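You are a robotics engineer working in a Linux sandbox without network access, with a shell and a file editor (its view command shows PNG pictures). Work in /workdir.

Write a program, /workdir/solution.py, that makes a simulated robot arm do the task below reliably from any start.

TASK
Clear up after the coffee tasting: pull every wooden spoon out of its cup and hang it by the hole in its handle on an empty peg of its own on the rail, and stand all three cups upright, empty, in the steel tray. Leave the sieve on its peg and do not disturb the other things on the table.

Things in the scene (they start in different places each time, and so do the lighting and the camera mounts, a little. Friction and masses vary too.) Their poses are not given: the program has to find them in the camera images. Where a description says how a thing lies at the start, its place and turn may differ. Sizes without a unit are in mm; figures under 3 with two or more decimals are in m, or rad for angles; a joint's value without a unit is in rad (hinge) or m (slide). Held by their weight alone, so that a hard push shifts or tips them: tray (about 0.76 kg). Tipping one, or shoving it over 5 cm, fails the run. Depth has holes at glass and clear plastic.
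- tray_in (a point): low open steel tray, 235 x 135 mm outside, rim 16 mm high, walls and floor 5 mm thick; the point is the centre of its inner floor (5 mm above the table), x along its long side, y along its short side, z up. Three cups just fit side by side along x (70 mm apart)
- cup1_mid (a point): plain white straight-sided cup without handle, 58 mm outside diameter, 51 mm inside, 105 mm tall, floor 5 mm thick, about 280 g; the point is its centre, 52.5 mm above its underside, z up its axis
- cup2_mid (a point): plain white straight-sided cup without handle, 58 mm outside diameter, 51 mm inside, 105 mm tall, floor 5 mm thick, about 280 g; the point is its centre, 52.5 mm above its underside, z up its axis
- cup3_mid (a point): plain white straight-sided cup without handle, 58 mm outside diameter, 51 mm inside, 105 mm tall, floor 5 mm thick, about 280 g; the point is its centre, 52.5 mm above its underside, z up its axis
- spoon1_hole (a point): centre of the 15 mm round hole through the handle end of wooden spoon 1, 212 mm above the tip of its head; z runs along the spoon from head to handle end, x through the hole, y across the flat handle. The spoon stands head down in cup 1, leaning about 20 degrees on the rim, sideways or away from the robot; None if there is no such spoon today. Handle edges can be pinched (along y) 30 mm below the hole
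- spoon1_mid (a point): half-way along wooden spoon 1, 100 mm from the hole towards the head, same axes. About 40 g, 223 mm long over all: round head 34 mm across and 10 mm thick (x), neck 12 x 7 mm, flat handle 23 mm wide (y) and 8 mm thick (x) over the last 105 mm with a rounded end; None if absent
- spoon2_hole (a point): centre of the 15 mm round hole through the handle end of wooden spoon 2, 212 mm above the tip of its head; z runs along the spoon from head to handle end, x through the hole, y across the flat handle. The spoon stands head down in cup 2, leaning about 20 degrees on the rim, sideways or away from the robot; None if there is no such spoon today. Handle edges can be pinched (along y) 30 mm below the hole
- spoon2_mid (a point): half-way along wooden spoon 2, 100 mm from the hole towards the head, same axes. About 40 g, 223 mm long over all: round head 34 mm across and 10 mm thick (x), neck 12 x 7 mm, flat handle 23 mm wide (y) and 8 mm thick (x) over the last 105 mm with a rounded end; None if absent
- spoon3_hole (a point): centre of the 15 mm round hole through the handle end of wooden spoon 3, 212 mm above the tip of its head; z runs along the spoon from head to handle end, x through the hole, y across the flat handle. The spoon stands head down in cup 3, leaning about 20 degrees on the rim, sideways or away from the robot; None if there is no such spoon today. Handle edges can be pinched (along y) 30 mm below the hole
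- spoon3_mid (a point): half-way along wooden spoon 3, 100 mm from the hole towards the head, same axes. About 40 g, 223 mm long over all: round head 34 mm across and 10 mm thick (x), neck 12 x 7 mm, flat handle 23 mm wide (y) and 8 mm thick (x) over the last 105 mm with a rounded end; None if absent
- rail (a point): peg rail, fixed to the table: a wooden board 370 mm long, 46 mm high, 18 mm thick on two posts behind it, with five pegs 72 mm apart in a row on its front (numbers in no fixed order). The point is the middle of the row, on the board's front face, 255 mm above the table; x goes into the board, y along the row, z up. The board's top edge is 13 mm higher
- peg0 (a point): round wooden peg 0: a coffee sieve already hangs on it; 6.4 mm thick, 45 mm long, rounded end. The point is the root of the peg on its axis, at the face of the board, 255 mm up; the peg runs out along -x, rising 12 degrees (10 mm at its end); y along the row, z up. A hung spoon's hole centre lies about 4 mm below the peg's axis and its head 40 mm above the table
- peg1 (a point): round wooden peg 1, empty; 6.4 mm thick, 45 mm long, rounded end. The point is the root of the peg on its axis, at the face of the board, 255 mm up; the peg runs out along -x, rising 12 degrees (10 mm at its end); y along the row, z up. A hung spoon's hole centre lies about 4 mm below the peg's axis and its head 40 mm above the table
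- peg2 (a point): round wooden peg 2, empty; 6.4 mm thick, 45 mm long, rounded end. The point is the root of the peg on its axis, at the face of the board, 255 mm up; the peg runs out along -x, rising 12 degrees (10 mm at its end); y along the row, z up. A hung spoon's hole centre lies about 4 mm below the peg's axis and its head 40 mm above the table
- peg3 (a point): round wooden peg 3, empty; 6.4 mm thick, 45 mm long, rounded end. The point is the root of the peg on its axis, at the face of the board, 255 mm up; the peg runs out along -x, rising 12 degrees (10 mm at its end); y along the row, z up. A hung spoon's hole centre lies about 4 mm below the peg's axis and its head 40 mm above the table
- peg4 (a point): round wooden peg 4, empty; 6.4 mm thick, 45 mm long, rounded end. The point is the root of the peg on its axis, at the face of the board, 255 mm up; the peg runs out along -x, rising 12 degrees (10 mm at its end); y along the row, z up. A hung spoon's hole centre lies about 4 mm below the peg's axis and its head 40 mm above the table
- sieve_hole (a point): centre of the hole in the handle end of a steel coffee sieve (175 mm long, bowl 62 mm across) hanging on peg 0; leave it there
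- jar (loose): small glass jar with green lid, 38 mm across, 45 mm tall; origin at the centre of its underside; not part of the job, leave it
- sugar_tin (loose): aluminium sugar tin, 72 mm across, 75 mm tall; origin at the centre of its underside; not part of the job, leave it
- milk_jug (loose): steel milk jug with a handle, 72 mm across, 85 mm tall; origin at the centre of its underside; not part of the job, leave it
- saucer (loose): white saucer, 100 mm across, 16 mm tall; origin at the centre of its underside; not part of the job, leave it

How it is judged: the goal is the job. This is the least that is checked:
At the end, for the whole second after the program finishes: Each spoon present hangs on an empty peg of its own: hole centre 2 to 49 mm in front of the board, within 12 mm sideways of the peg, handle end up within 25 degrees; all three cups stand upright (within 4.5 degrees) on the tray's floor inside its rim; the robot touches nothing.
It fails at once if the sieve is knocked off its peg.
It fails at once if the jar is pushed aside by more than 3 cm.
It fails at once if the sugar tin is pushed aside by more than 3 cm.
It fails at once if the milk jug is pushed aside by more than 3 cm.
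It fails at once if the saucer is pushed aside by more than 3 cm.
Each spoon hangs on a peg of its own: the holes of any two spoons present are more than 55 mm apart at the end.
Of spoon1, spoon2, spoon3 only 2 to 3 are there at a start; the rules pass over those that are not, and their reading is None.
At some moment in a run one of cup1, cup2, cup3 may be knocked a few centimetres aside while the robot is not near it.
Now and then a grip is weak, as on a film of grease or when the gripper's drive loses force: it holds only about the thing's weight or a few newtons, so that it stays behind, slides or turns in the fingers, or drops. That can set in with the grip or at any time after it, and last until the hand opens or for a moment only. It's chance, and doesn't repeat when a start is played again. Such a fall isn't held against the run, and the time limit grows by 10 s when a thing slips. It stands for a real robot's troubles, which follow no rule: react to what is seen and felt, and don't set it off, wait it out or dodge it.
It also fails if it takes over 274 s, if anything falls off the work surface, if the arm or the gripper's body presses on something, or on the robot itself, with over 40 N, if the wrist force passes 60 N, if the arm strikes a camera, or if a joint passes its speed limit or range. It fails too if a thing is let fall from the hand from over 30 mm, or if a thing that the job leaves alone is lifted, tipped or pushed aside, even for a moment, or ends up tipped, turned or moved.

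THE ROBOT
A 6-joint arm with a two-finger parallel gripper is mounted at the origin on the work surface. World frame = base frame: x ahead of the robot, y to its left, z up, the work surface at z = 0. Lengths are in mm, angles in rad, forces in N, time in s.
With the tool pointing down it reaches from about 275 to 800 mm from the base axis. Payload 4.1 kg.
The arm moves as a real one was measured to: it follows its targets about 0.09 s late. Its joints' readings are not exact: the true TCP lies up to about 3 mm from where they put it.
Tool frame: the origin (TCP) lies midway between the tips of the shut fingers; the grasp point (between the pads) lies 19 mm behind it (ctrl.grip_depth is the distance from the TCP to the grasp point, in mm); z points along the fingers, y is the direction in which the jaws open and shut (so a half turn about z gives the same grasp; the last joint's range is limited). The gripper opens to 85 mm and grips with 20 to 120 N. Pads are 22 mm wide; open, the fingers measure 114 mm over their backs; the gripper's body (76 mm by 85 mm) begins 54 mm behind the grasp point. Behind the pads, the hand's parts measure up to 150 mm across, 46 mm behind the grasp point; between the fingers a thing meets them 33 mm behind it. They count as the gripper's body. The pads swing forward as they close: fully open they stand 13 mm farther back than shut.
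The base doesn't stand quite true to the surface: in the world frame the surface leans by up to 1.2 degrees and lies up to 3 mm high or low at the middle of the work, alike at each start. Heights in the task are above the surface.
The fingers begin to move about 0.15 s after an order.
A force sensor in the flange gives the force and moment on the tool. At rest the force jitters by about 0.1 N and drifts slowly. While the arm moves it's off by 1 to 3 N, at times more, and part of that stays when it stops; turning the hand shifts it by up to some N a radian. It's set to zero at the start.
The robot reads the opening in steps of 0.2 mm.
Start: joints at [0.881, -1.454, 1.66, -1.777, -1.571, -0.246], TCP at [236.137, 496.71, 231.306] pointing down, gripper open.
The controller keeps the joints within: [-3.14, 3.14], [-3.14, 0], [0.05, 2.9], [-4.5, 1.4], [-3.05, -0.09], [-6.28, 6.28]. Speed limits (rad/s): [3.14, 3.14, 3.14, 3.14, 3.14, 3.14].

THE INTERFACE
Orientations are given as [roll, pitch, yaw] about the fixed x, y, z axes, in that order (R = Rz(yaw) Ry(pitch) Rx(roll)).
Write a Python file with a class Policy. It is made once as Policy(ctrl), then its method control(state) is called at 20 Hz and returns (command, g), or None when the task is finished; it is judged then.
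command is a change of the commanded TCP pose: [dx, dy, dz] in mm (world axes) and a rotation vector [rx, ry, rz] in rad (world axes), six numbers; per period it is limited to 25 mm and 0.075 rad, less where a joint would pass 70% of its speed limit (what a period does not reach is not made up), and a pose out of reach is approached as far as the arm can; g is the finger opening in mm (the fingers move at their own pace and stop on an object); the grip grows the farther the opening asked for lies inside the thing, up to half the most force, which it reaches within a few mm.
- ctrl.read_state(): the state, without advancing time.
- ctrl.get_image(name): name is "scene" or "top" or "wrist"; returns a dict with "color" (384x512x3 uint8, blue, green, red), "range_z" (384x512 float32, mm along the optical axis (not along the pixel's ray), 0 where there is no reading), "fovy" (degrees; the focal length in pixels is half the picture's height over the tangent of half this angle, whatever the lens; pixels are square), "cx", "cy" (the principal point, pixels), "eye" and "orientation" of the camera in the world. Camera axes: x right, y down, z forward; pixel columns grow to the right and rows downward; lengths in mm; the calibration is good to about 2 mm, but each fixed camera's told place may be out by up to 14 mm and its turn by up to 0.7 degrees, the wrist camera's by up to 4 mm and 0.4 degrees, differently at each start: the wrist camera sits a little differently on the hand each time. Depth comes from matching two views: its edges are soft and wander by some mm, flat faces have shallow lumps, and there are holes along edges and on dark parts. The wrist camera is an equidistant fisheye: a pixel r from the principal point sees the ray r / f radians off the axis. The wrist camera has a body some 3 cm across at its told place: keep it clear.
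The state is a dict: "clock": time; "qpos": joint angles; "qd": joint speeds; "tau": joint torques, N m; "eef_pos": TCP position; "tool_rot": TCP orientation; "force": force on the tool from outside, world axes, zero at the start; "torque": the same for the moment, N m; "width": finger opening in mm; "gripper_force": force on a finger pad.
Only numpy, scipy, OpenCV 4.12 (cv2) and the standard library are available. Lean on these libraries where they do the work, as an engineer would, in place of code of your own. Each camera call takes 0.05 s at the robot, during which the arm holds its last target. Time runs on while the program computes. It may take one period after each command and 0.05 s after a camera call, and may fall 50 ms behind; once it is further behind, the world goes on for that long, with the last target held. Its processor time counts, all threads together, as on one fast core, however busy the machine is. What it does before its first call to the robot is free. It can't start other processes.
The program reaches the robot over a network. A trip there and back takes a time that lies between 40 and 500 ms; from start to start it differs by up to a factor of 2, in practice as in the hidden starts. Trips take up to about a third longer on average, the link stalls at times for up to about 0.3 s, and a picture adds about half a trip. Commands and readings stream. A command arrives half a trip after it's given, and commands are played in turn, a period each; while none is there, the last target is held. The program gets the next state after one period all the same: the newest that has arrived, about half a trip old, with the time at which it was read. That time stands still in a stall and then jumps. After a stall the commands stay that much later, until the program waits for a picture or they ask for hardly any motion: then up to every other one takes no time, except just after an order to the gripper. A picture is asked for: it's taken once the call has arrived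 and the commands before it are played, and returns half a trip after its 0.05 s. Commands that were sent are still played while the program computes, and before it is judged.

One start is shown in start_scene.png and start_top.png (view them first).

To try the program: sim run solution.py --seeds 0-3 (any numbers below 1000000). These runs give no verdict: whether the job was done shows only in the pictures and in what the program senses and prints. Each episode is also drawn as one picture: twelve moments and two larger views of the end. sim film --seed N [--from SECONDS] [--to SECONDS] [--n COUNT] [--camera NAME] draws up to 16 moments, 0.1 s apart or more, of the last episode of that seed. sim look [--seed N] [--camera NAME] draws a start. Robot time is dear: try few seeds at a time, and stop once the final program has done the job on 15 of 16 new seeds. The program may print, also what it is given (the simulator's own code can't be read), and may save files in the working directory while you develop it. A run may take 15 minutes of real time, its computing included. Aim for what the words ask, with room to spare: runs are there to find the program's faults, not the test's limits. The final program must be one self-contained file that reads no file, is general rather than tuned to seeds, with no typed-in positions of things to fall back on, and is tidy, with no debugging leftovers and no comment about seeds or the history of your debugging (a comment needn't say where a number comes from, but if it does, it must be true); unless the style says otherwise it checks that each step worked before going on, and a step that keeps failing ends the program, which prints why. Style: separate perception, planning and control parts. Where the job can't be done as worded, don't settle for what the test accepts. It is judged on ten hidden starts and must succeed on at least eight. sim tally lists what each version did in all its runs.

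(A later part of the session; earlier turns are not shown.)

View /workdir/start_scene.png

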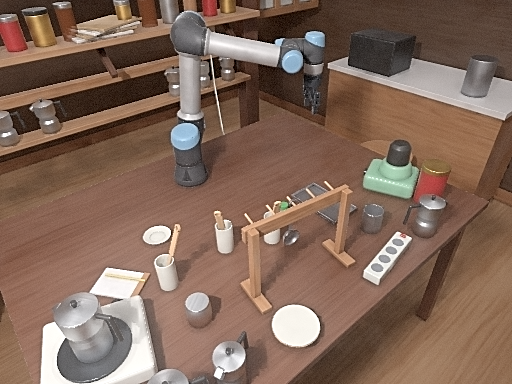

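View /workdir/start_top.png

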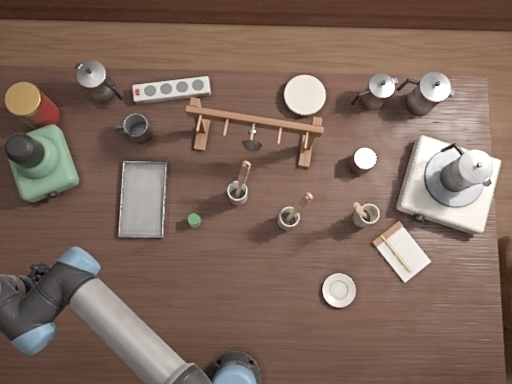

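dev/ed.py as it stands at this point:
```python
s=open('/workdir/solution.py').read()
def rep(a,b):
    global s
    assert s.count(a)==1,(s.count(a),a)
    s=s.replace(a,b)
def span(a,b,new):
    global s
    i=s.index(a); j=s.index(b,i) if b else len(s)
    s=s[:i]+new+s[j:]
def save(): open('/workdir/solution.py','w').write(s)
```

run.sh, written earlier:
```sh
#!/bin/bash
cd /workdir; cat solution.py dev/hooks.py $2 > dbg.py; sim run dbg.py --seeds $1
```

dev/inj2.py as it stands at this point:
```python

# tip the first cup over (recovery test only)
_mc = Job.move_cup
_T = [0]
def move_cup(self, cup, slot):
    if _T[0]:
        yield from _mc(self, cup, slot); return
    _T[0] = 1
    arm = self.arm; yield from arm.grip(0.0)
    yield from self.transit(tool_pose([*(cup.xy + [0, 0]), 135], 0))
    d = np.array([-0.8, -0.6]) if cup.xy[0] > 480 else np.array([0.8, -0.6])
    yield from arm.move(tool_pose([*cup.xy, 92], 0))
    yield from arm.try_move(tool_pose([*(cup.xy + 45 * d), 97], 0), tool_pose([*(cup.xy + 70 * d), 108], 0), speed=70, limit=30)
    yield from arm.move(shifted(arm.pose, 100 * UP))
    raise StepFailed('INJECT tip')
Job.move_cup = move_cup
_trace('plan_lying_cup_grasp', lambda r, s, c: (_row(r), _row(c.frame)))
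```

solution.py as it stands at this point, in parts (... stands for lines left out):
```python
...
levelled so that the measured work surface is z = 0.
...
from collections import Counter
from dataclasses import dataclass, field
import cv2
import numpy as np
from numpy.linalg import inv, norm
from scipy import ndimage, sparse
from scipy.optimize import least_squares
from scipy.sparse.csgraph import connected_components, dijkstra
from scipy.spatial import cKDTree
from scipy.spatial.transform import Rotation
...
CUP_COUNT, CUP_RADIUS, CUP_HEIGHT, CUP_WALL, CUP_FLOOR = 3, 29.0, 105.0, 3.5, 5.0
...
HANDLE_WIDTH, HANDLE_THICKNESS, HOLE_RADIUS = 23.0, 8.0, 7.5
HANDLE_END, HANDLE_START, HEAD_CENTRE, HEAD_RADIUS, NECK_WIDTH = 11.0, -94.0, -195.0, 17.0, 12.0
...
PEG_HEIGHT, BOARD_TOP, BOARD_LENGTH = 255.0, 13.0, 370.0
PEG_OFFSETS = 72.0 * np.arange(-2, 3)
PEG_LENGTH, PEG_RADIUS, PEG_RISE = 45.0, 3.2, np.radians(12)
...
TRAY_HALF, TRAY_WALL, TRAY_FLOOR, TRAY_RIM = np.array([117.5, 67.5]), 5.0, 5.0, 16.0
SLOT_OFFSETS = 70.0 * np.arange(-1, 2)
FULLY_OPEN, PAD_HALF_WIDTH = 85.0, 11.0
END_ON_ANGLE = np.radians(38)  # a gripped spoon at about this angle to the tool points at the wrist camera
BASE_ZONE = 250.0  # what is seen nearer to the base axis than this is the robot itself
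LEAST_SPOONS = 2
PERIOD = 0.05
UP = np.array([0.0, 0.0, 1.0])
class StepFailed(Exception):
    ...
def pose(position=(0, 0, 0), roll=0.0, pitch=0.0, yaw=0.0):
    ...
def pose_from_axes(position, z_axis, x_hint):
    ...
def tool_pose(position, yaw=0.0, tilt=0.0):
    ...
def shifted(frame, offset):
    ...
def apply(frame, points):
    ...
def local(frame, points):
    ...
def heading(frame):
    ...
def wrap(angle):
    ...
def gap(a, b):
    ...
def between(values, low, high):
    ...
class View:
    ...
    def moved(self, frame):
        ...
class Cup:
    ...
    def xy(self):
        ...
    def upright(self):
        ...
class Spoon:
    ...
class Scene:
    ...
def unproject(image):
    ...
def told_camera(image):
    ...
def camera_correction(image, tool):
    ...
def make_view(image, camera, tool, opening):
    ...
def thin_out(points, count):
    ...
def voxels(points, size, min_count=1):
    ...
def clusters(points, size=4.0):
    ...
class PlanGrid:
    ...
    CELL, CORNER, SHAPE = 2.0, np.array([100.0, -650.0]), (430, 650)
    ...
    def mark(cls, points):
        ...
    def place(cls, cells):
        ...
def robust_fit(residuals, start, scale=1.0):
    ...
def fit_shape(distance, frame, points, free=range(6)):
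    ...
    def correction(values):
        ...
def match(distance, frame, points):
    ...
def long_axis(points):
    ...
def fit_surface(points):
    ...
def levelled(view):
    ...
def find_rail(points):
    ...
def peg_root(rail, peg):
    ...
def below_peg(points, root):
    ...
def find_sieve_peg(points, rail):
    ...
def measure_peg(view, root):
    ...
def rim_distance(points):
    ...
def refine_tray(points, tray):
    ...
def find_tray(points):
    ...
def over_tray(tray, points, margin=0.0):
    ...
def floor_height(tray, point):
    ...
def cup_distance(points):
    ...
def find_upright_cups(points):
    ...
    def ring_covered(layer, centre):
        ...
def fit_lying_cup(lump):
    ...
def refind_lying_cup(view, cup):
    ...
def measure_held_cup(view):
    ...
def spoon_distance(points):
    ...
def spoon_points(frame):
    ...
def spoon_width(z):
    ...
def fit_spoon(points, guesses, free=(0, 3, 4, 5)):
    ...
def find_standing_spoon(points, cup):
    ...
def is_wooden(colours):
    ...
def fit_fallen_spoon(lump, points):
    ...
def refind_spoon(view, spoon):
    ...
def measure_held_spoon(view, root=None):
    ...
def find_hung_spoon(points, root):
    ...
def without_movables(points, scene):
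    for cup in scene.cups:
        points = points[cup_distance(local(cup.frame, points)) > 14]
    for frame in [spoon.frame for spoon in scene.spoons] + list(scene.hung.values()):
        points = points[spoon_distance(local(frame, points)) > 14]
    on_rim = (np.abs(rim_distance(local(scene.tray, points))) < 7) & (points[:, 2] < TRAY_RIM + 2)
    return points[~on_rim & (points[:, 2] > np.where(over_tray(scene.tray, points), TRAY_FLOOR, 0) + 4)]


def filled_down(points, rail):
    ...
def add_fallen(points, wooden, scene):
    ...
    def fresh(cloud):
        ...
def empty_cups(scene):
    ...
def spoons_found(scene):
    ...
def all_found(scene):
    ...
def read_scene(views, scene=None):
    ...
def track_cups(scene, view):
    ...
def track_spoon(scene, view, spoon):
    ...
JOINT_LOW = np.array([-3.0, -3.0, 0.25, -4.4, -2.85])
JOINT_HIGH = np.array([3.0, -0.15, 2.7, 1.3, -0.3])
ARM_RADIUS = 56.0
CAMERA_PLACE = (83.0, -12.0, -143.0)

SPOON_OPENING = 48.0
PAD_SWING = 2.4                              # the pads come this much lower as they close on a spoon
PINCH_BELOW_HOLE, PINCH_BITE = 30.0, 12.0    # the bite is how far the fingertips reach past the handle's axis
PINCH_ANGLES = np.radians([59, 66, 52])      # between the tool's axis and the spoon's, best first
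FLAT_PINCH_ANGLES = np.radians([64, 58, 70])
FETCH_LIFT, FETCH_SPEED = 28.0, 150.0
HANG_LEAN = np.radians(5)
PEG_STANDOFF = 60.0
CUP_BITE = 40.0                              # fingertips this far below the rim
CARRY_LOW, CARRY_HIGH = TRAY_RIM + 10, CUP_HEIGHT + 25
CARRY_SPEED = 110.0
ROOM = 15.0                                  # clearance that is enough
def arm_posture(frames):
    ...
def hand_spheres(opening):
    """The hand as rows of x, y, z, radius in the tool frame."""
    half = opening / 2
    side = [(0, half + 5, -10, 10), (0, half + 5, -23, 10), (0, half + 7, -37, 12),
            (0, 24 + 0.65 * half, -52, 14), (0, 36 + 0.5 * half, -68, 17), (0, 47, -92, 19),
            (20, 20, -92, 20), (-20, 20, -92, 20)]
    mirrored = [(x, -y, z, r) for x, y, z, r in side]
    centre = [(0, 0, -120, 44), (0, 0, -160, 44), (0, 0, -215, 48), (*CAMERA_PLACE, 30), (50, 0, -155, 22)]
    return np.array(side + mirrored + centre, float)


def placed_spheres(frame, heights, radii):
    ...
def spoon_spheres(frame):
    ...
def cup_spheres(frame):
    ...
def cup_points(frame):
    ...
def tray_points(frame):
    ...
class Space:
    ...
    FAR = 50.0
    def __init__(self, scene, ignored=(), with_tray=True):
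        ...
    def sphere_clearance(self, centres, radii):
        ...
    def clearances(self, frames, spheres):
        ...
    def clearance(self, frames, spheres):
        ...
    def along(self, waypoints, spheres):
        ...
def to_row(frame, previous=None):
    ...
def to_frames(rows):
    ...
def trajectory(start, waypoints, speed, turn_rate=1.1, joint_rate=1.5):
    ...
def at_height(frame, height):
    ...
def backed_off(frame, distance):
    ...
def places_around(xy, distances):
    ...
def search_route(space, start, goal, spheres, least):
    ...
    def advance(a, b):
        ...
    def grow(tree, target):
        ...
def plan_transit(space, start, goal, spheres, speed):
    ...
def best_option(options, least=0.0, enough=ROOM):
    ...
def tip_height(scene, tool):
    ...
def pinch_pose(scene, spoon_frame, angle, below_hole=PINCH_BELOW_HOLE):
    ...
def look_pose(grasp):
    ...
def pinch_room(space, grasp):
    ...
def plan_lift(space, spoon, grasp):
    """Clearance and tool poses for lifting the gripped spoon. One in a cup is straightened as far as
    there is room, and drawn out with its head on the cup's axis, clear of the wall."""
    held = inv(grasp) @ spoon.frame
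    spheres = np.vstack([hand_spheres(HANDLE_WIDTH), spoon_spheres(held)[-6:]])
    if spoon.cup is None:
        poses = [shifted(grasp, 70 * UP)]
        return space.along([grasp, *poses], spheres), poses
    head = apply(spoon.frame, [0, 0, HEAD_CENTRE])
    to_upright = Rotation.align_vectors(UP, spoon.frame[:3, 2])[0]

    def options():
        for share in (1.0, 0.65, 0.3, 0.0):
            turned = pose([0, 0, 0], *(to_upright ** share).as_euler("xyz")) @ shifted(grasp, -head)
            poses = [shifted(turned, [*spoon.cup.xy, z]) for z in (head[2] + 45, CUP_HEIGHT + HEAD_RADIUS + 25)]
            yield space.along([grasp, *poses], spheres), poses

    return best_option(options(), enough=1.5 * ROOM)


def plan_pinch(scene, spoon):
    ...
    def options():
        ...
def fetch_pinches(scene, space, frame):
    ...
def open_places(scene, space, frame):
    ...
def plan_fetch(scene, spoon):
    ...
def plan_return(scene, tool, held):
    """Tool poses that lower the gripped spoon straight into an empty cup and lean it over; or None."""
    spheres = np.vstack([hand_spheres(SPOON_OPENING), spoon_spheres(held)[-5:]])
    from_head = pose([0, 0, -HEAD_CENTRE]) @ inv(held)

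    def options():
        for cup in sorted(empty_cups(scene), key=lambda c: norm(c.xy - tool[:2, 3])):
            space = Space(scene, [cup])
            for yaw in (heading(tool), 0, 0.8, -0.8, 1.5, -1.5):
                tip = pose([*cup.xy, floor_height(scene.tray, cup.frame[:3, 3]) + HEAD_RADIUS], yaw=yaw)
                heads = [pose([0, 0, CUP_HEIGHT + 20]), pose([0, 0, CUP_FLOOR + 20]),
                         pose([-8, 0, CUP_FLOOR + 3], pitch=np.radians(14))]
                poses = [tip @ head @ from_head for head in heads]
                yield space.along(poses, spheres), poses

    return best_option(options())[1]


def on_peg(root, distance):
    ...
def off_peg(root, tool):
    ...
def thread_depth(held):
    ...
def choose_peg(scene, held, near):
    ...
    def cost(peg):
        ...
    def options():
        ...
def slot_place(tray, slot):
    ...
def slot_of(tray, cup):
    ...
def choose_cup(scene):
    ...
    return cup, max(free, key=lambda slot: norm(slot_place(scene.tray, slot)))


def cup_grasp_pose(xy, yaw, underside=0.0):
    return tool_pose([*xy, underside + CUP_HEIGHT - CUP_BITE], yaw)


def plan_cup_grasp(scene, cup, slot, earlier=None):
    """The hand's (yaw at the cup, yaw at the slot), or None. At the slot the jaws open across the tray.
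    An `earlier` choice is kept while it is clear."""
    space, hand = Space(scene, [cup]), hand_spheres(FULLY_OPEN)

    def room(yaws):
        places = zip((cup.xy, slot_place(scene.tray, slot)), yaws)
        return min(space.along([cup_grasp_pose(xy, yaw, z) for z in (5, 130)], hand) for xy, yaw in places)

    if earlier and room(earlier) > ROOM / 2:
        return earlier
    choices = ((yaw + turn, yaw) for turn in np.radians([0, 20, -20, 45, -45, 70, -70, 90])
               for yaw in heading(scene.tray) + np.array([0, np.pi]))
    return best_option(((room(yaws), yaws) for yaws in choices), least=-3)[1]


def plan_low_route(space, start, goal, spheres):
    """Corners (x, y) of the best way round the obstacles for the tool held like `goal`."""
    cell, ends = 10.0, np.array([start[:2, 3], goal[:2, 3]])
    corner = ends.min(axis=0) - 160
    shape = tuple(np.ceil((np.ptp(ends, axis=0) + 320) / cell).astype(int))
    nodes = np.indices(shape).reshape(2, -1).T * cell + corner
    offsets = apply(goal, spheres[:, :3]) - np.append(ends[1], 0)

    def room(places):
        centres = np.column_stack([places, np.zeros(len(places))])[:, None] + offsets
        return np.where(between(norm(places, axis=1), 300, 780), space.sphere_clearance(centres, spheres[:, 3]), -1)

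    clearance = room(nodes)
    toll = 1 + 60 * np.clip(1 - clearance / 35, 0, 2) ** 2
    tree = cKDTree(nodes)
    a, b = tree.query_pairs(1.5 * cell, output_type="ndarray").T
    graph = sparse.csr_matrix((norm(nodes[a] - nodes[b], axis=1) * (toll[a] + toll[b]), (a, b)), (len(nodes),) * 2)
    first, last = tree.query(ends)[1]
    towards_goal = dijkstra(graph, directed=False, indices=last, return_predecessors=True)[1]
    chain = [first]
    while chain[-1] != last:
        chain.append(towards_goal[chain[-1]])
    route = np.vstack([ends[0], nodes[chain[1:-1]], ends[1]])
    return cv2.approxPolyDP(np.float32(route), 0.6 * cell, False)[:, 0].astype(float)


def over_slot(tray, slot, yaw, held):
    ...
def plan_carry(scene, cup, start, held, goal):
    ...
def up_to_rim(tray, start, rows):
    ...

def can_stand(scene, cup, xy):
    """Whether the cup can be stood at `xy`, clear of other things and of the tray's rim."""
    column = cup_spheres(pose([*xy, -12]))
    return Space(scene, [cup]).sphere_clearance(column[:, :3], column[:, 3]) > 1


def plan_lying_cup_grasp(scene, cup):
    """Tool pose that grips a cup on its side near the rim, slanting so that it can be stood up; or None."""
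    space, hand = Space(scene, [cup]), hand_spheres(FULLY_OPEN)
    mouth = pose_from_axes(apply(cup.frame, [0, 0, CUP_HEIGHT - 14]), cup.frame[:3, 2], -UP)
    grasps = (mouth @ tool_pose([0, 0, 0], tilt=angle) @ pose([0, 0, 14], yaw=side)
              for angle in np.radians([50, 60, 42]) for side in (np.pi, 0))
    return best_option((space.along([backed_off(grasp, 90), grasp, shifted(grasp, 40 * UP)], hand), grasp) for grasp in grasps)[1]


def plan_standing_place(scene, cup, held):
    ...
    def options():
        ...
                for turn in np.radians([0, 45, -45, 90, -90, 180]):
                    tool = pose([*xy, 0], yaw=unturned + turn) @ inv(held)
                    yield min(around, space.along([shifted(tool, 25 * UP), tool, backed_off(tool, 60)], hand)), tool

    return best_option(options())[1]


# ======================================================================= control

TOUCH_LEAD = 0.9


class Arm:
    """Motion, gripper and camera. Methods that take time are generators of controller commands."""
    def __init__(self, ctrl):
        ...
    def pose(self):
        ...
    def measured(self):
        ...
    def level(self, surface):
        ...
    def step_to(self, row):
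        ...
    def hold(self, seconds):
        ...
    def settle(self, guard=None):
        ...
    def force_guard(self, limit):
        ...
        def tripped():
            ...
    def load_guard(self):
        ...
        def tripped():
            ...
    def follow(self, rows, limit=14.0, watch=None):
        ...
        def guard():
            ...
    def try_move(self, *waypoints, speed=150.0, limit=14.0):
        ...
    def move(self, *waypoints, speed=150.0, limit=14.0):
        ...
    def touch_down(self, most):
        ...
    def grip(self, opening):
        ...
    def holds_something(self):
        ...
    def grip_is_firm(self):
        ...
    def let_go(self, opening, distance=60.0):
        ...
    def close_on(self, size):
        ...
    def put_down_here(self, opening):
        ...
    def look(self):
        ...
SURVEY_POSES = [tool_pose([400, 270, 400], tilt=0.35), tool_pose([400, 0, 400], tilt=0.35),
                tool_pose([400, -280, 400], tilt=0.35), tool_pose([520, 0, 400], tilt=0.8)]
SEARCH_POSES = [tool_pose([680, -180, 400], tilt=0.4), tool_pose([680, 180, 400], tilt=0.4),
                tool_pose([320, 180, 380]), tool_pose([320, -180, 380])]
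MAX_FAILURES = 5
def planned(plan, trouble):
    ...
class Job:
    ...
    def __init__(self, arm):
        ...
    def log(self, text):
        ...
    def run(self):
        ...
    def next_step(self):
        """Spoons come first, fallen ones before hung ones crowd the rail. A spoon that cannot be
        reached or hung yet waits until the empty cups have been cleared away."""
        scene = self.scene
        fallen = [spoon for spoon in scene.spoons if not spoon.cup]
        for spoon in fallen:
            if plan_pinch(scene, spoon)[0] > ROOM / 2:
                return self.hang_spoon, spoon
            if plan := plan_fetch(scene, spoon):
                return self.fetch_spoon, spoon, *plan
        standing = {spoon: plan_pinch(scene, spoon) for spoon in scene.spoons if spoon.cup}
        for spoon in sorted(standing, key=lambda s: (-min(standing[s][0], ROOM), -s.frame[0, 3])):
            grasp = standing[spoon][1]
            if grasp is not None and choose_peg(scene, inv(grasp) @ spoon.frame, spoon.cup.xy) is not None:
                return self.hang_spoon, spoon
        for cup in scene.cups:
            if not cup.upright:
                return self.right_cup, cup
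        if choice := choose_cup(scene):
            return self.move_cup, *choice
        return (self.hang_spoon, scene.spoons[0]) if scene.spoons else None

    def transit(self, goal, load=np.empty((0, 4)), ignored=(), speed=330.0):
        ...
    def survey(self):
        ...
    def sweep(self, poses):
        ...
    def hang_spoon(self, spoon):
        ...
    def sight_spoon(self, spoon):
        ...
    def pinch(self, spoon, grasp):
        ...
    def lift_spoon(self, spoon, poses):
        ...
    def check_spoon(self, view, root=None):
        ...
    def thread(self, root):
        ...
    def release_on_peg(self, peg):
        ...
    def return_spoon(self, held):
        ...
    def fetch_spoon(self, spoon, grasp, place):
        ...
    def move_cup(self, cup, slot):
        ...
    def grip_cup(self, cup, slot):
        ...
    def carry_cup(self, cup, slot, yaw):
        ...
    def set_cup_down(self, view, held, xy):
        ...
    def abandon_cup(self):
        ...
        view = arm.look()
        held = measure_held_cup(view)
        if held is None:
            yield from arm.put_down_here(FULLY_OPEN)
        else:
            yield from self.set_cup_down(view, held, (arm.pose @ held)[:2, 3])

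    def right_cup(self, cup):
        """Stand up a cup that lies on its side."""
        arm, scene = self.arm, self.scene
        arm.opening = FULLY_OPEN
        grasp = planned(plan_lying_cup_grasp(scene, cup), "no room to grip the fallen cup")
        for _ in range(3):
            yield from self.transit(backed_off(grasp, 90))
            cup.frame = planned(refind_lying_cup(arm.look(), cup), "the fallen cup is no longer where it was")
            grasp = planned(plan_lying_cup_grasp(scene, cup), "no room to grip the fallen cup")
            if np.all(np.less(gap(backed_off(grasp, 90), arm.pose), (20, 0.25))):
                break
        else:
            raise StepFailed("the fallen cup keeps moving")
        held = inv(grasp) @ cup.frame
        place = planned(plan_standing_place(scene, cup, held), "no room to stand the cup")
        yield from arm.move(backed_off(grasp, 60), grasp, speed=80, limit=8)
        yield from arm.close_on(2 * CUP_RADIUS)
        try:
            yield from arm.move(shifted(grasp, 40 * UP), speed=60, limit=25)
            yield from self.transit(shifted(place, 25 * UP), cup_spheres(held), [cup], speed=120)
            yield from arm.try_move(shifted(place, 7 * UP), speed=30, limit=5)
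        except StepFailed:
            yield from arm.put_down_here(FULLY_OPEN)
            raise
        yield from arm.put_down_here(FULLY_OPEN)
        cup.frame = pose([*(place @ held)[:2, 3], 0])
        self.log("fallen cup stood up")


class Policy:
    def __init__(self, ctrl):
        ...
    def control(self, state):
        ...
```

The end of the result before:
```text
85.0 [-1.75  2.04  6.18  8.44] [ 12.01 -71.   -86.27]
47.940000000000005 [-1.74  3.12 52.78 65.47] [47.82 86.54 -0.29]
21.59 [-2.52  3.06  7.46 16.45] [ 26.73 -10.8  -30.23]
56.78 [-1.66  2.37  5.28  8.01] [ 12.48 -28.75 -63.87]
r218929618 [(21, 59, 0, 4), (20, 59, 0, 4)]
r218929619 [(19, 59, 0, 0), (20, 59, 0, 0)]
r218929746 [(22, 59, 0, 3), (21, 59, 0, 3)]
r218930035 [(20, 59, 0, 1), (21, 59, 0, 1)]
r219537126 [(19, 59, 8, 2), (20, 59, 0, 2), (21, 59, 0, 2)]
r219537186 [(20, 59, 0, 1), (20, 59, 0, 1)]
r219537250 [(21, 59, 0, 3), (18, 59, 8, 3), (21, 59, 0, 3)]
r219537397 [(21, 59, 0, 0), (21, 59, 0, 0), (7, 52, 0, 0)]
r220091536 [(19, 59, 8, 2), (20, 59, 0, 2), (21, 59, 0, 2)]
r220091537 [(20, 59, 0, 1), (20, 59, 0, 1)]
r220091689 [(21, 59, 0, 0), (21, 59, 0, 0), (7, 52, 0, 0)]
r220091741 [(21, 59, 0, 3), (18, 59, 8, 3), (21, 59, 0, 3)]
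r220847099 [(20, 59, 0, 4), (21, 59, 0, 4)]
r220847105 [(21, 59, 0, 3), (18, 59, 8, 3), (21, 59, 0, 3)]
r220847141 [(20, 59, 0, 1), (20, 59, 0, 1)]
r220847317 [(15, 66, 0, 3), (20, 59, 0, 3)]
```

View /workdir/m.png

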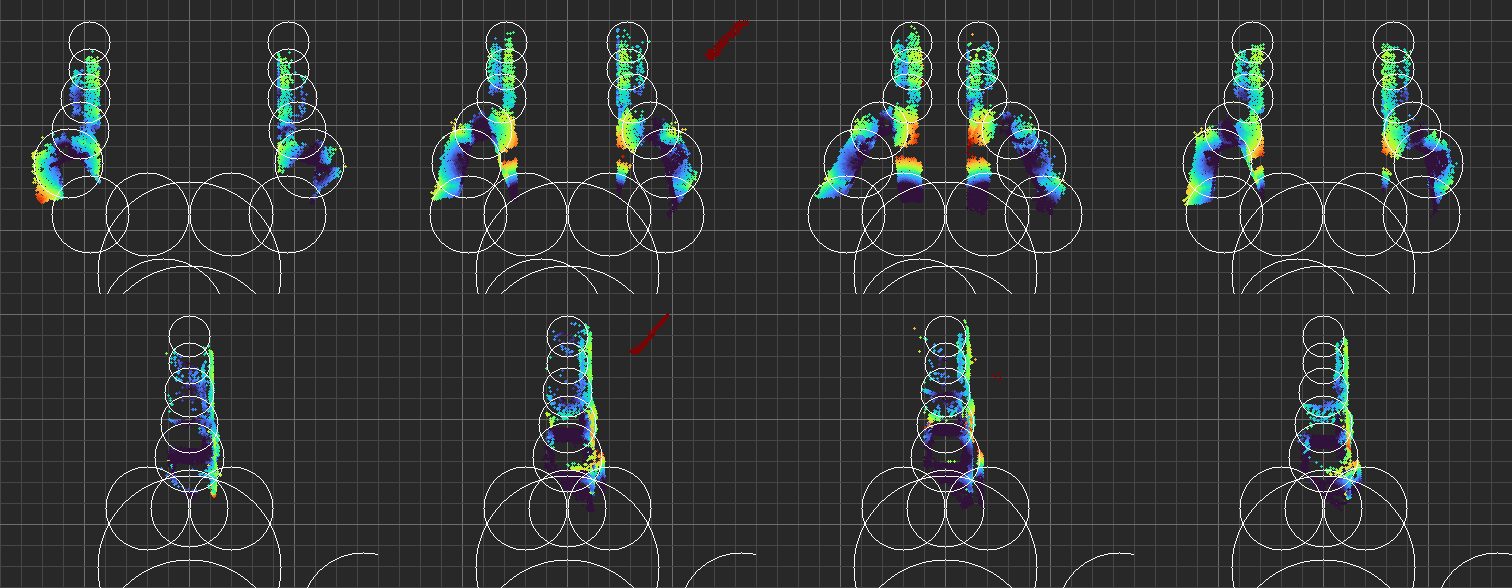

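```bash
cd /workdir/dev; python3 - <<'E'
from ed import *
rep('''            (0, 24 + 0.65 * half, -52, 14), (0, 36 + 0.5 * half, -68, 17), (0, 47, -92, 19),
            (20, 20, -92, 20), (-20, 20, -92, 20)]''','''            (0, 24 + 0.65 * half, -55, 16), (0, 36 + 0.5 * half, -69, 18), (0, 44 + 0.35 * half, -87, 19),
            (0, 44 + 0.15 * half, -106, 19), (0, 4 + 0.85 * half, -60, 17), (21, 22, -92, 21), (-21, 22, -92, 21)]''')
rep("spoon_spheres(held)[-6:]])\n    if spoon.cup is None","spoon_spheres(held)[-5:]])\n    if spoon.cup is None")
rep("np.radians([59, 66, 52])      #","np.radians([59, 66, 52, 73])  #")
rep('''            grasp = standing[spoon][1]
            if grasp is not None and choose_peg''','''            room, grasp = standing[spoon]
            if room > ROOM / 3 and choose_peg''')
span('def plan_cup_grasp','def plan_low_route','''def room_from_above(space, xy, yaw):
    return space.along([cup_grasp_pose(xy, yaw, z) for z in (5, 130)], hand_spheres(FULLY_OPEN))


def open_from_above(space, xy, least):
    return any(room_from_above(space, xy, yaw) > least for yaw in np.radians(np.arange(0, 360, 30)))


def plan_cup_grasp(scene, cup, slot, earlier=None):
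    """The hand's (yaw at the cup, yaw at the slot), or None. At the slot the jaws open across the tray.
    An `earlier` choice is kept while it is clear."""
    space, places = Space(scene, [cup]), (cup.xy, slot_place(scene.tray, slot))

    def room(yaws):
        return min(room_from_above(space, xy, yaw) for xy, yaw in zip(places, yaws))

    if earlier and room(earlier) > ROOM / 2:
        return earlier
    choices = ((yaw + turn, yaw) for turn in np.radians([0, 20, -20, 45, -45, 70, -70, 90, -90, 135, -135, 180])
               for yaw in heading(scene.tray) + np.array([0, np.pi]))
    return best_option(((room(yaws), yaws) for yaws in choices), least=1)[1]


''')
span('def plan_lying_cup_grasp','# ======================================================================= control','''def plan_slanted_grasp(scene, cup):
    """Tool pose that grips a cup near its rim at a slant to its axis, or None. It suits a cup on its
    side, which can then be stood up, and one that stands too near the rail to be gripped from above."""
    space, hand = Space(scene, [cup]), hand_spheres(FULLY_OPEN)
    mouth = cup.frame @ pose([0, 0, CUP_HEIGHT - 14])
    if cup.upright:
        mouths = [mouth @ pose(yaw=heading(scene.rail) + turn) for turn in np.radians([0, 30, -30, 60, -60])]
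    else:
        mouths = [pose_from_axes(mouth[:3, 3], mouth[:3, 2], -UP)]
    grasps = (frame @ tool_pose([0, 0, 0], tilt=angle) @ pose([0, 0, 14], yaw=side)
              for angle in np.radians([48, 58, 38]) for frame in mouths for side in (0, np.pi))
    return best_option(((space.along([backed_off(grasp, 90), grasp, shifted(grasp, 20 * UP)], hand), grasp)
                        for grasp in grasps), least=3)[1]


def plan_standing_place(scene, cup, held):
    """Tool pose that stands the gripped cup on a free part of the table, or None."""
    space, hand = Space(scene, [cup]), hand_spheres(FULLY_OPEN)
    unturned = heading(cup.frame @ inv(held)) - heading(inv(held))

    def options():
        for xy in places_around(apply(cup.frame, [0, 0, CUP_HEIGHT / 2])[:2], (0, 60, 120, 180)):
            free = space.sphere_clearance(np.array([[*xy, 10], [*xy, 70]]), CUP_RADIUS) > ROOM
            if free and not over_tray(scene.tray, np.append(xy, 0)) and open_from_above(space, xy, 1.5 * ROOM):
                for turn in np.radians([0, 45, -45, 90, -90, 180]):
                    tool = pose([*xy, 0], yaw=unturned + turn) @ inv(held)
                    yield space.along([shifted(tool, 20 * UP), tool, backed_off(tool, 60)], hand), tool

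    return best_option(options(), least=3)[1]


''')
rep('''        for cup in scene.cups:
            if not cup.upright:
                return self.right_cup, cup
        if choice := choose_cup(scene):
            return self.move_cup, *choice
''','''        if choice := choose_cup(scene):
            cup, slot = choice
            reachable = open_from_above(Space(scene, [cup]), cup.xy, ROOM / 3)
            return (self.move_cup, cup, slot) if reachable else (self.restand_cup, cup)
''')
rep('''        standing = {spoon''','''        for cup in scene.cups:
            if not cup.upright and (plan_slanted_grasp(scene, cup) is not None or not (scene.spoons or choose_cup(scene))):
                return self.restand_cup, cup
        standing = {spoon''')
span('    def right_cup','class Policy','''    def restand_cup(self, cup):
        """Take a fallen or hemmed-in cup at a slant and stand it where it can be gripped from above."""
        arm, scene = self.arm, self.scene
        arm.opening = FULLY_OPEN
        grasp = planned(plan_slanted_grasp(scene, cup), "no room to grip the cup")
        for _ in range(3):
            yield from self.transit(backed_off(grasp, 90))
            view = arm.look()
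            if not cup.upright:
                cup.frame = planned(refind_lying_cup(view, cup), "the cup is no longer where it was")
            elif cup not in track_cups(scene, view):
                raise StepFailed("the cup is no longer where it was")
            grasp = planned(plan_slanted_grasp(scene, cup), "no room to grip the cup")
            if np.all(np.less(gap(backed_off(grasp, 90), arm.pose), (20, 0.25))):
                break
        else:
            raise StepFailed("the cup keeps moving")
        held = inv(grasp) @ cup.frame
        place = planned(plan_standing_place(scene, cup, held), "no room to stand the cup")
        yield from arm.move(backed_off(grasp, 60), grasp, speed=80, limit=8)
        yield from arm.close_on(2 * CUP_RADIUS)
        try:
            yield from arm.move(shifted(grasp, 20 * UP), speed=60, limit=30)
            yield from self.transit(shifted(place, 20 * UP), cup_spheres(held), [cup], speed=120)
            if not arm.holds_something():
                raise StepFailed("the cup slipped out of the fingers")
            yield from arm.try_move(shifted(place, 8 * UP), speed=20, limit=5)
        except StepFailed:
            yield from arm.put_down_here(FULLY_OPEN)
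            raise
        yield from arm.put_down_here(FULLY_OPEN)
        cup.frame = pose([*(place @ held)[:2, 3], 0])
        self.log("cup stood in the open")


''')
save()
E
cat > inj2.py <<'E'

# lay the first cup on its side (recovery test only)
_mc = Job.move_cup
_T = [0]
def move_cup(self, cup, slot):
    if _T[0]:
        yield from _mc(self, cup, slot); return
    _T[0] = 1
    arm = self.arm
    yield from self.grip_cup(cup, slot)
    held = inv(arm.pose) @ cup.frame
    yield from arm.move(shifted(arm.pose, 30 * UP), limit=30)
    yaw = [1.6, -1.3][int(abs(arm.state['qd'][0]) * 1e7) % 2]
    goal = tool_pose([360, -30, 62], yaw, np.radians(72))
    yield from self.transit(goal, cup_spheres(held), [cup], 200)
    yield from arm.put_down_here(85.0)
    yield from arm.move(shifted(arm.pose, 150 * UP))
    raise StepFailed('INJECT tip')
Job.move_cup = move_cup
_trace('plan_slanted_grasp', lambda r, s, c: (_row(r), _row(c.frame)))
E
cd ..; cat solution.py dev/hooks.py dev/inj2.py > dbg2.py; (sim run dbg2.py --seeds 10-11 > o2.txt 2>&1 &) ; dev/run.sh 12-13 | grep -v "measure_held_cup\|plan_carry"; while pgrep -f dbg2.py >/dev/null; do sleep 5; done;  grep -v "measure_held\|plan_carry\|measure_peg" o2.txt
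```

```text
seed 12: ran (119.59 s, 1.87 s of it while the program computed)
  peaks (forces smoothed over 0.04 s; joint_speed as a share of its limit): {'wrist_N': 10.69, 'joint_speed': 0.48}
  printed:
    rec /workdir/data/r221314136
          [2.9 #-1] camera_correction [-1.6 -1.7  0. ]
       8.0 s  survey: 0 of 3 cups in the tray, 0 of 3 spoons hung, 0 things fallen
          [14.7 #5] measure_held_spoon [ 25.8  -0.2 -27.2 180.  -59.    0. ]
          [17.4 #6] measure_held_spoon [ 25.8  -0.2 -27.2 180.  -59.    0. ]
          [17.4 #6] measure_peg [ 1.1  1.4 -1.8]
          [18.1 #7] measure_held_spoon [ 25.9  -0.4 -27.3 180.  -58.9   0. ]
          [18.1 #7] measure_peg [-0.  -0.1 -0. ]
          [19.8 #8] measure_held_spoon [ 25.9  -0.4 -27.3 180.  -58.9   0. ]
      22.2 s  spoon hung, 24 mm in front of the board
      23.9 s  hang spoon failed: the spoon is no longer where it was
      31.6 s  survey: 0 of 3 cups in the tray, 1 of 3 spoons hung, 0 things fallen
          [38.3 #16] measure_held_spoon [ 21.4  -0.6 -25.  180.  -58.    0. ]
          [40.3 #17] measure_held_spoon [ 21.1  -0.2 -25.1 180.  -57.5   0. ]
          [40.3 #17] measure_peg [ 1.4  1.2 -1.9]
          [41.0 #18] measure_held_spoon [ 21.3  -0.4 -25.2 180.  -57.4   0. ]
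          [41.0 #18] measure_peg [0.  0.2 0.1]
          [42.7 #19] measure_held_spoon [ 21.1  -0.5 -25.  180.  -57.5   0. ]
      45.0 s  spoon hung, 24 mm in front of the board
          [51.8 #22] measure_held_spoon [ 26.   -0.1 -27.1 180.  -59.    0. ]
          [53.5 #23] measure_held_spoon [ 25.7  -0.3 -27.  180.  -59.    0. ]
          [53.5 #23] measure_peg [ 0.2  1.  -1.8]
          [55.3 #24] measure_held_spoon [ 25.8  -0.5 -27.  180.  -58.9   0. ]
      57.8 s  spoon hung, 25 mm in front of the board
      74.0 s  cup placed, 2.4 mm from the middle of its place
      91.6 s  cup placed, 1.4 mm from the middle of its place
     110.5 s  cup placed, 1.6 mm from the middle of its place
     117.9 s  survey: 3 of 3 cups in the tray, 3 of 3 spoons hung, 0 things fallen
     117.9 s  done: the spoons hang on the rail and the cups stand in the tray
seed 13: ran (92.71 s, 1.38 s of it while the program computed)
  peaks (forces smoothed over 0.04 s; joint_speed as a share of its limit): {'wrist_N': 9.83, 'joint_speed': 0.57}
  printed:
    rec /workdir/data/r221313972
          [2.7 #-1] camera_correction [ 0. -4.  0.]
       7.5 s  survey: 0 of 3 cups in the tray, 0 of 2 spoons hung, 0 things fallen
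          [13.8 #5] measure_held_spoon [ 25.2  -0.1 -27.4 180.  -58.6   0. ]
          [16.2 #6] measure_held_spoon [ 25.4  -0.  -27.4 180.  -58.7   0. ]
          [16.2 #6] measure_peg [-0.4  2.5 -1.7]
          [16.8 #7] measure_held_spoon [ 25.3  -0.2 -27.4 180.  -58.7   0. ]
          [16.8 #7] measure_peg [-0.1 -0.1  0. ]
          [18.5 #8] measure_held_spoon [ 25.2   0.1 -27.4 180.  -58.7   0. ]
      20.8 s  spoon hung, 26 mm in front of the board
          [27.7 #11] measure_held_spoon [ 25.4  -0.2 -27.2 180.  -59.    0. ]
          [30.1 #12] measure_held_spoon [ 25.2  -0.2 -27.1 180.  -58.9   0. ]
          [30.1 #12] measure_peg [-1.3  1.8 -2.6]
          [30.7 #13] measure_held_spoon [ 25.3  -0.2 -27.2 180.  -58.9   0. ]
          [30.7 #13] measure_peg [ 0.  -0.   0.1]
          [32.4 #14] measure_held_spoon [ 25.1  -0.1 -27.2 180.  -58.9   0. ]
      34.7 s  spoon hung, 27 mm in front of the board
      49.3 s  cup placed, 2.0 mm from the middle of its place
      66.9 s  cup placed, 1.5 mm from the middle of its place
      84.2 s  cup placed, 1.9 mm from the middle of its place
      91.0 s  survey: 3 of 3 cups in the tray, 2 of 2 spoons hung, 0 things fallen
      91.0 s  done: the spoons hang on the rail and the cups stand in the tray
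seed 12 drawn, picture: /workdir/pics/film_26_12.png
seed 13 drawn, picture: /workdir/pics/film_26_13.png
2 run
seed 10: ran (158.49 s, 2.02 s of it while the program computed)
  peaks (forces smoothed over 0.04 s; joint_speed as a share of its limit): {'wrist_N': 13.84, 'joint_speed': 0.69}
  printed:
    rec /workdir/data/r221313882
          [2.8 #-1] camera_correction [ 2.4 -0.   0. ]
       8.0 s  survey: 0 of 3 cups in the tray, 0 of 2 spoons hung, 0 things fallen
      20.2 s  spoon hung, 24 mm in front of the board
      33.5 s  spoon hung, 27 mm in front of the board
      48.0 s  move cup failed: INJECT tip
      51.7 s  survey failed: the arm did not reach its target
      57.9 s  survey: 0 of 3 cups in the tray, 2 of 2 spoons hung, 1 things fallen
          [57.9 #18] plan_slanted_grasp (array([354.6, -61.9,  18.1, 180. ,  42.2, -88.8]), array([ 352.9,   19.7,   28.8, -178.7,  -89.8,  -90. ]))
          [57.9 #18] plan_slanted_grasp (array([354.6, -61.9,  18.1, 180. ,  42.2, -88.8]), array([ 352.9,   19.7,   28.8, -178.7,  -89.8,  -90. ]))
          [61.0 #19] plan_slanted_grasp (array([352.4,  -8.4,  18.9, 180. ,  41.9,  92. ]), array([355.2, -90. ,  29.1,   1.2, -89.9, -89.3]))
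          [65.4 #20] plan_slanted_grasp (array([353.5, -56.9,  18.6, 180. ,  42.4, -87.8]), array([ 350.4,   24.6,   29.5, -177.4,  -89.6,  -90.4]))
          [69.7 #21] plan_slanted_grasp (array([352.5,  -8.2,  19.1, 180. ,  41.6,  91.8]), array([355. , -89.8,  29. ,   1.7, -89.6, -89.9]))
      69.7 s  restand cup failed: the cup keeps moving
      77.8 s  survey: 0 of 3 cups in the tray, 2 of 2 spoons hung, 1 things fallen
          [77.8 #25] plan_slanted_grasp (array([355.1, -62.4,  18.1, 180. ,  42.2, -88.2]), array([ 352.6,   19.2,   28.9, -179.9,  -89.8,  -88.3]))
          [77.8 #25] plan_slanted_grasp (array([355.1, -62.4,  18.1, 180. ,  42.2, -88.2]), array([ 352.6,   19.2,   28.9, -179.9,  -89.8,  -88.3]))
          [81.0 #26] plan_slanted_grasp (array([354.3, -61. ,  18.8, 180. ,  42.3, -87.7]), array([ 351. ,   20.5,   29.7, -177.6,  -89.7,  -90.1]))
      92.7 s  cup stood in the open
     110.3 s  cup placed, 1.2 mm from the middle of its place
     129.7 s  cup placed, 1.7 mm from the middle of its place
     149.7 s  cup placed, 1.2 mm from the middle of its place
     156.8 s  survey: 3 of 3 cups in the tray, 2 of 2 spoons hung, 0 things fallen
     156.8 s  done: the spoons hang on the rail and the cups stand in the tray
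seed 11: ran (196.82 s, 3.43 s of it while the program computed)
  peaks (forces smoothed over 0.04 s; joint_speed as a share of its limit): {'wrist_N': 18.34, 'joint_speed': 0.69}
  printed:
    rec /workdir/data/r221313893
          [2.7 #-1] camera_correction [ 3.  -3.5  0. ]
       8.0 s  survey: 0 of 3 cups in the tray, 0 of 2 spoons hung, 0 things fallen
      20.7 s  spoon hung, 10 mm in front of the board
      32.7 s  hang spoon failed: the grip on the spoon is weak
      40.6 s  survey: 0 of 3 cups in the tray, 1 of 2 spoons hung, 0 things fallen
      54.1 s  spoon hung, 24 mm in front of the board
          [54.1 #21] plan_slanted_grasp (array([565.1, -43.5,  81.6, 180. , -48. ,  -8. ]), array([554.8, -42.1,   0. ,   0. ,   0. ,   0. ]))
          [55.7 #22] plan_slanted_grasp (array([565.1, -42. ,  81.6, 180. , -48. ,  -8. ]), array([554.8, -40.5,   0. ,   0. ,   0. ,   0. ]))
      66.8 s  cup stood in the open
      83.0 s  move cup failed: INJECT tip
      86.7 s  survey failed: the arm did not reach its target
      93.0 s  survey: 0 of 3 cups in the tray, 2 of 2 spoons hung, 1 things fallen
          [93.0 #27] plan_slanted_grasp (array([360.9, -59.2,  17.7, 180. ,  42.5, -88.1]), array([ 358.2,   22.3,   28.8, -179.4,  -89.5,  -88.7]))
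          [93.0 #27] plan_slanted_grasp (array([360.9, -59.2,  17.7, 180. ,  42.5, -88.1]), array([ 358.2,   22.3,   28.8, -179.4,  -89.5,  -88.7]))
          [96.1 #28] plan_slanted_grasp (array([362.3,  -4.7,  19.2, 180. ,  40.1,  89.3]), array([361.3, -86.6,  26.9,  -1.1, -88.1, -89.5]))
          [101.0 #29] plan_slanted_grasp (array([361.7, -51. ,  17. , 180. ,  42.7, -87.7]), array([ 358.5,   30.4,   28.5, -179.4,  -89.3,  -88.4]))
          [105.8 #30] plan_slanted_grasp (array([361.7,  -4. ,  19.3, 180. ,  40. ,  89.7]), array([361.4, -86. ,  26.8,   0.3, -88. , -90.6]))
     105.8 s  restand cup failed: the cup keeps moving
     114.1 s  survey: 0 of 3 cups in the tray, 2 of 2 spoons hung, 1 things fallen
          [114.1 #34] plan_slanted_grasp (array([360.6, -58.1,  17.8, 180. ,  42.5, -88.2]), array([ 358.1,   23.4,   28.9, -178.8,  -89.5,  -89.4]))
          [114.1 #34] plan_slanted_grasp (array([360.6, -58.1,  17.8, 180. ,  42.5, -88.2]), array([ 358.1,   23.4,   28.9, -178.8,  -89.5,  -89.4]))
          [117.2 #35] plan_slanted_grasp (array([361.8, -57.3,  17.6, 180. ,  44.5, -90.4]), array([362.3,  23.8,  31.6, 179.1, -87.5, -89.5]))
     130.7 s  cup stood in the open
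     147.2 s  cup placed, 1.1 mm from the middle of its place
     166.8 s  cup placed, 2.3 mm from the middle of its place
     188.0 s  cup placed, 1.3 mm from the middle of its place
     195.1 s  survey: 3 of 3 cups in the tray, 2 of 2 spoons hung, 0 things fallen
     195.1 s  done: the spoons hang on the rail and the cups stand in the tray
seed 10 drawn, picture: /workdir/pics/film_25_10.png
seed 11 drawn, picture: /workdir/pics/film_25_11.png
2 run
```

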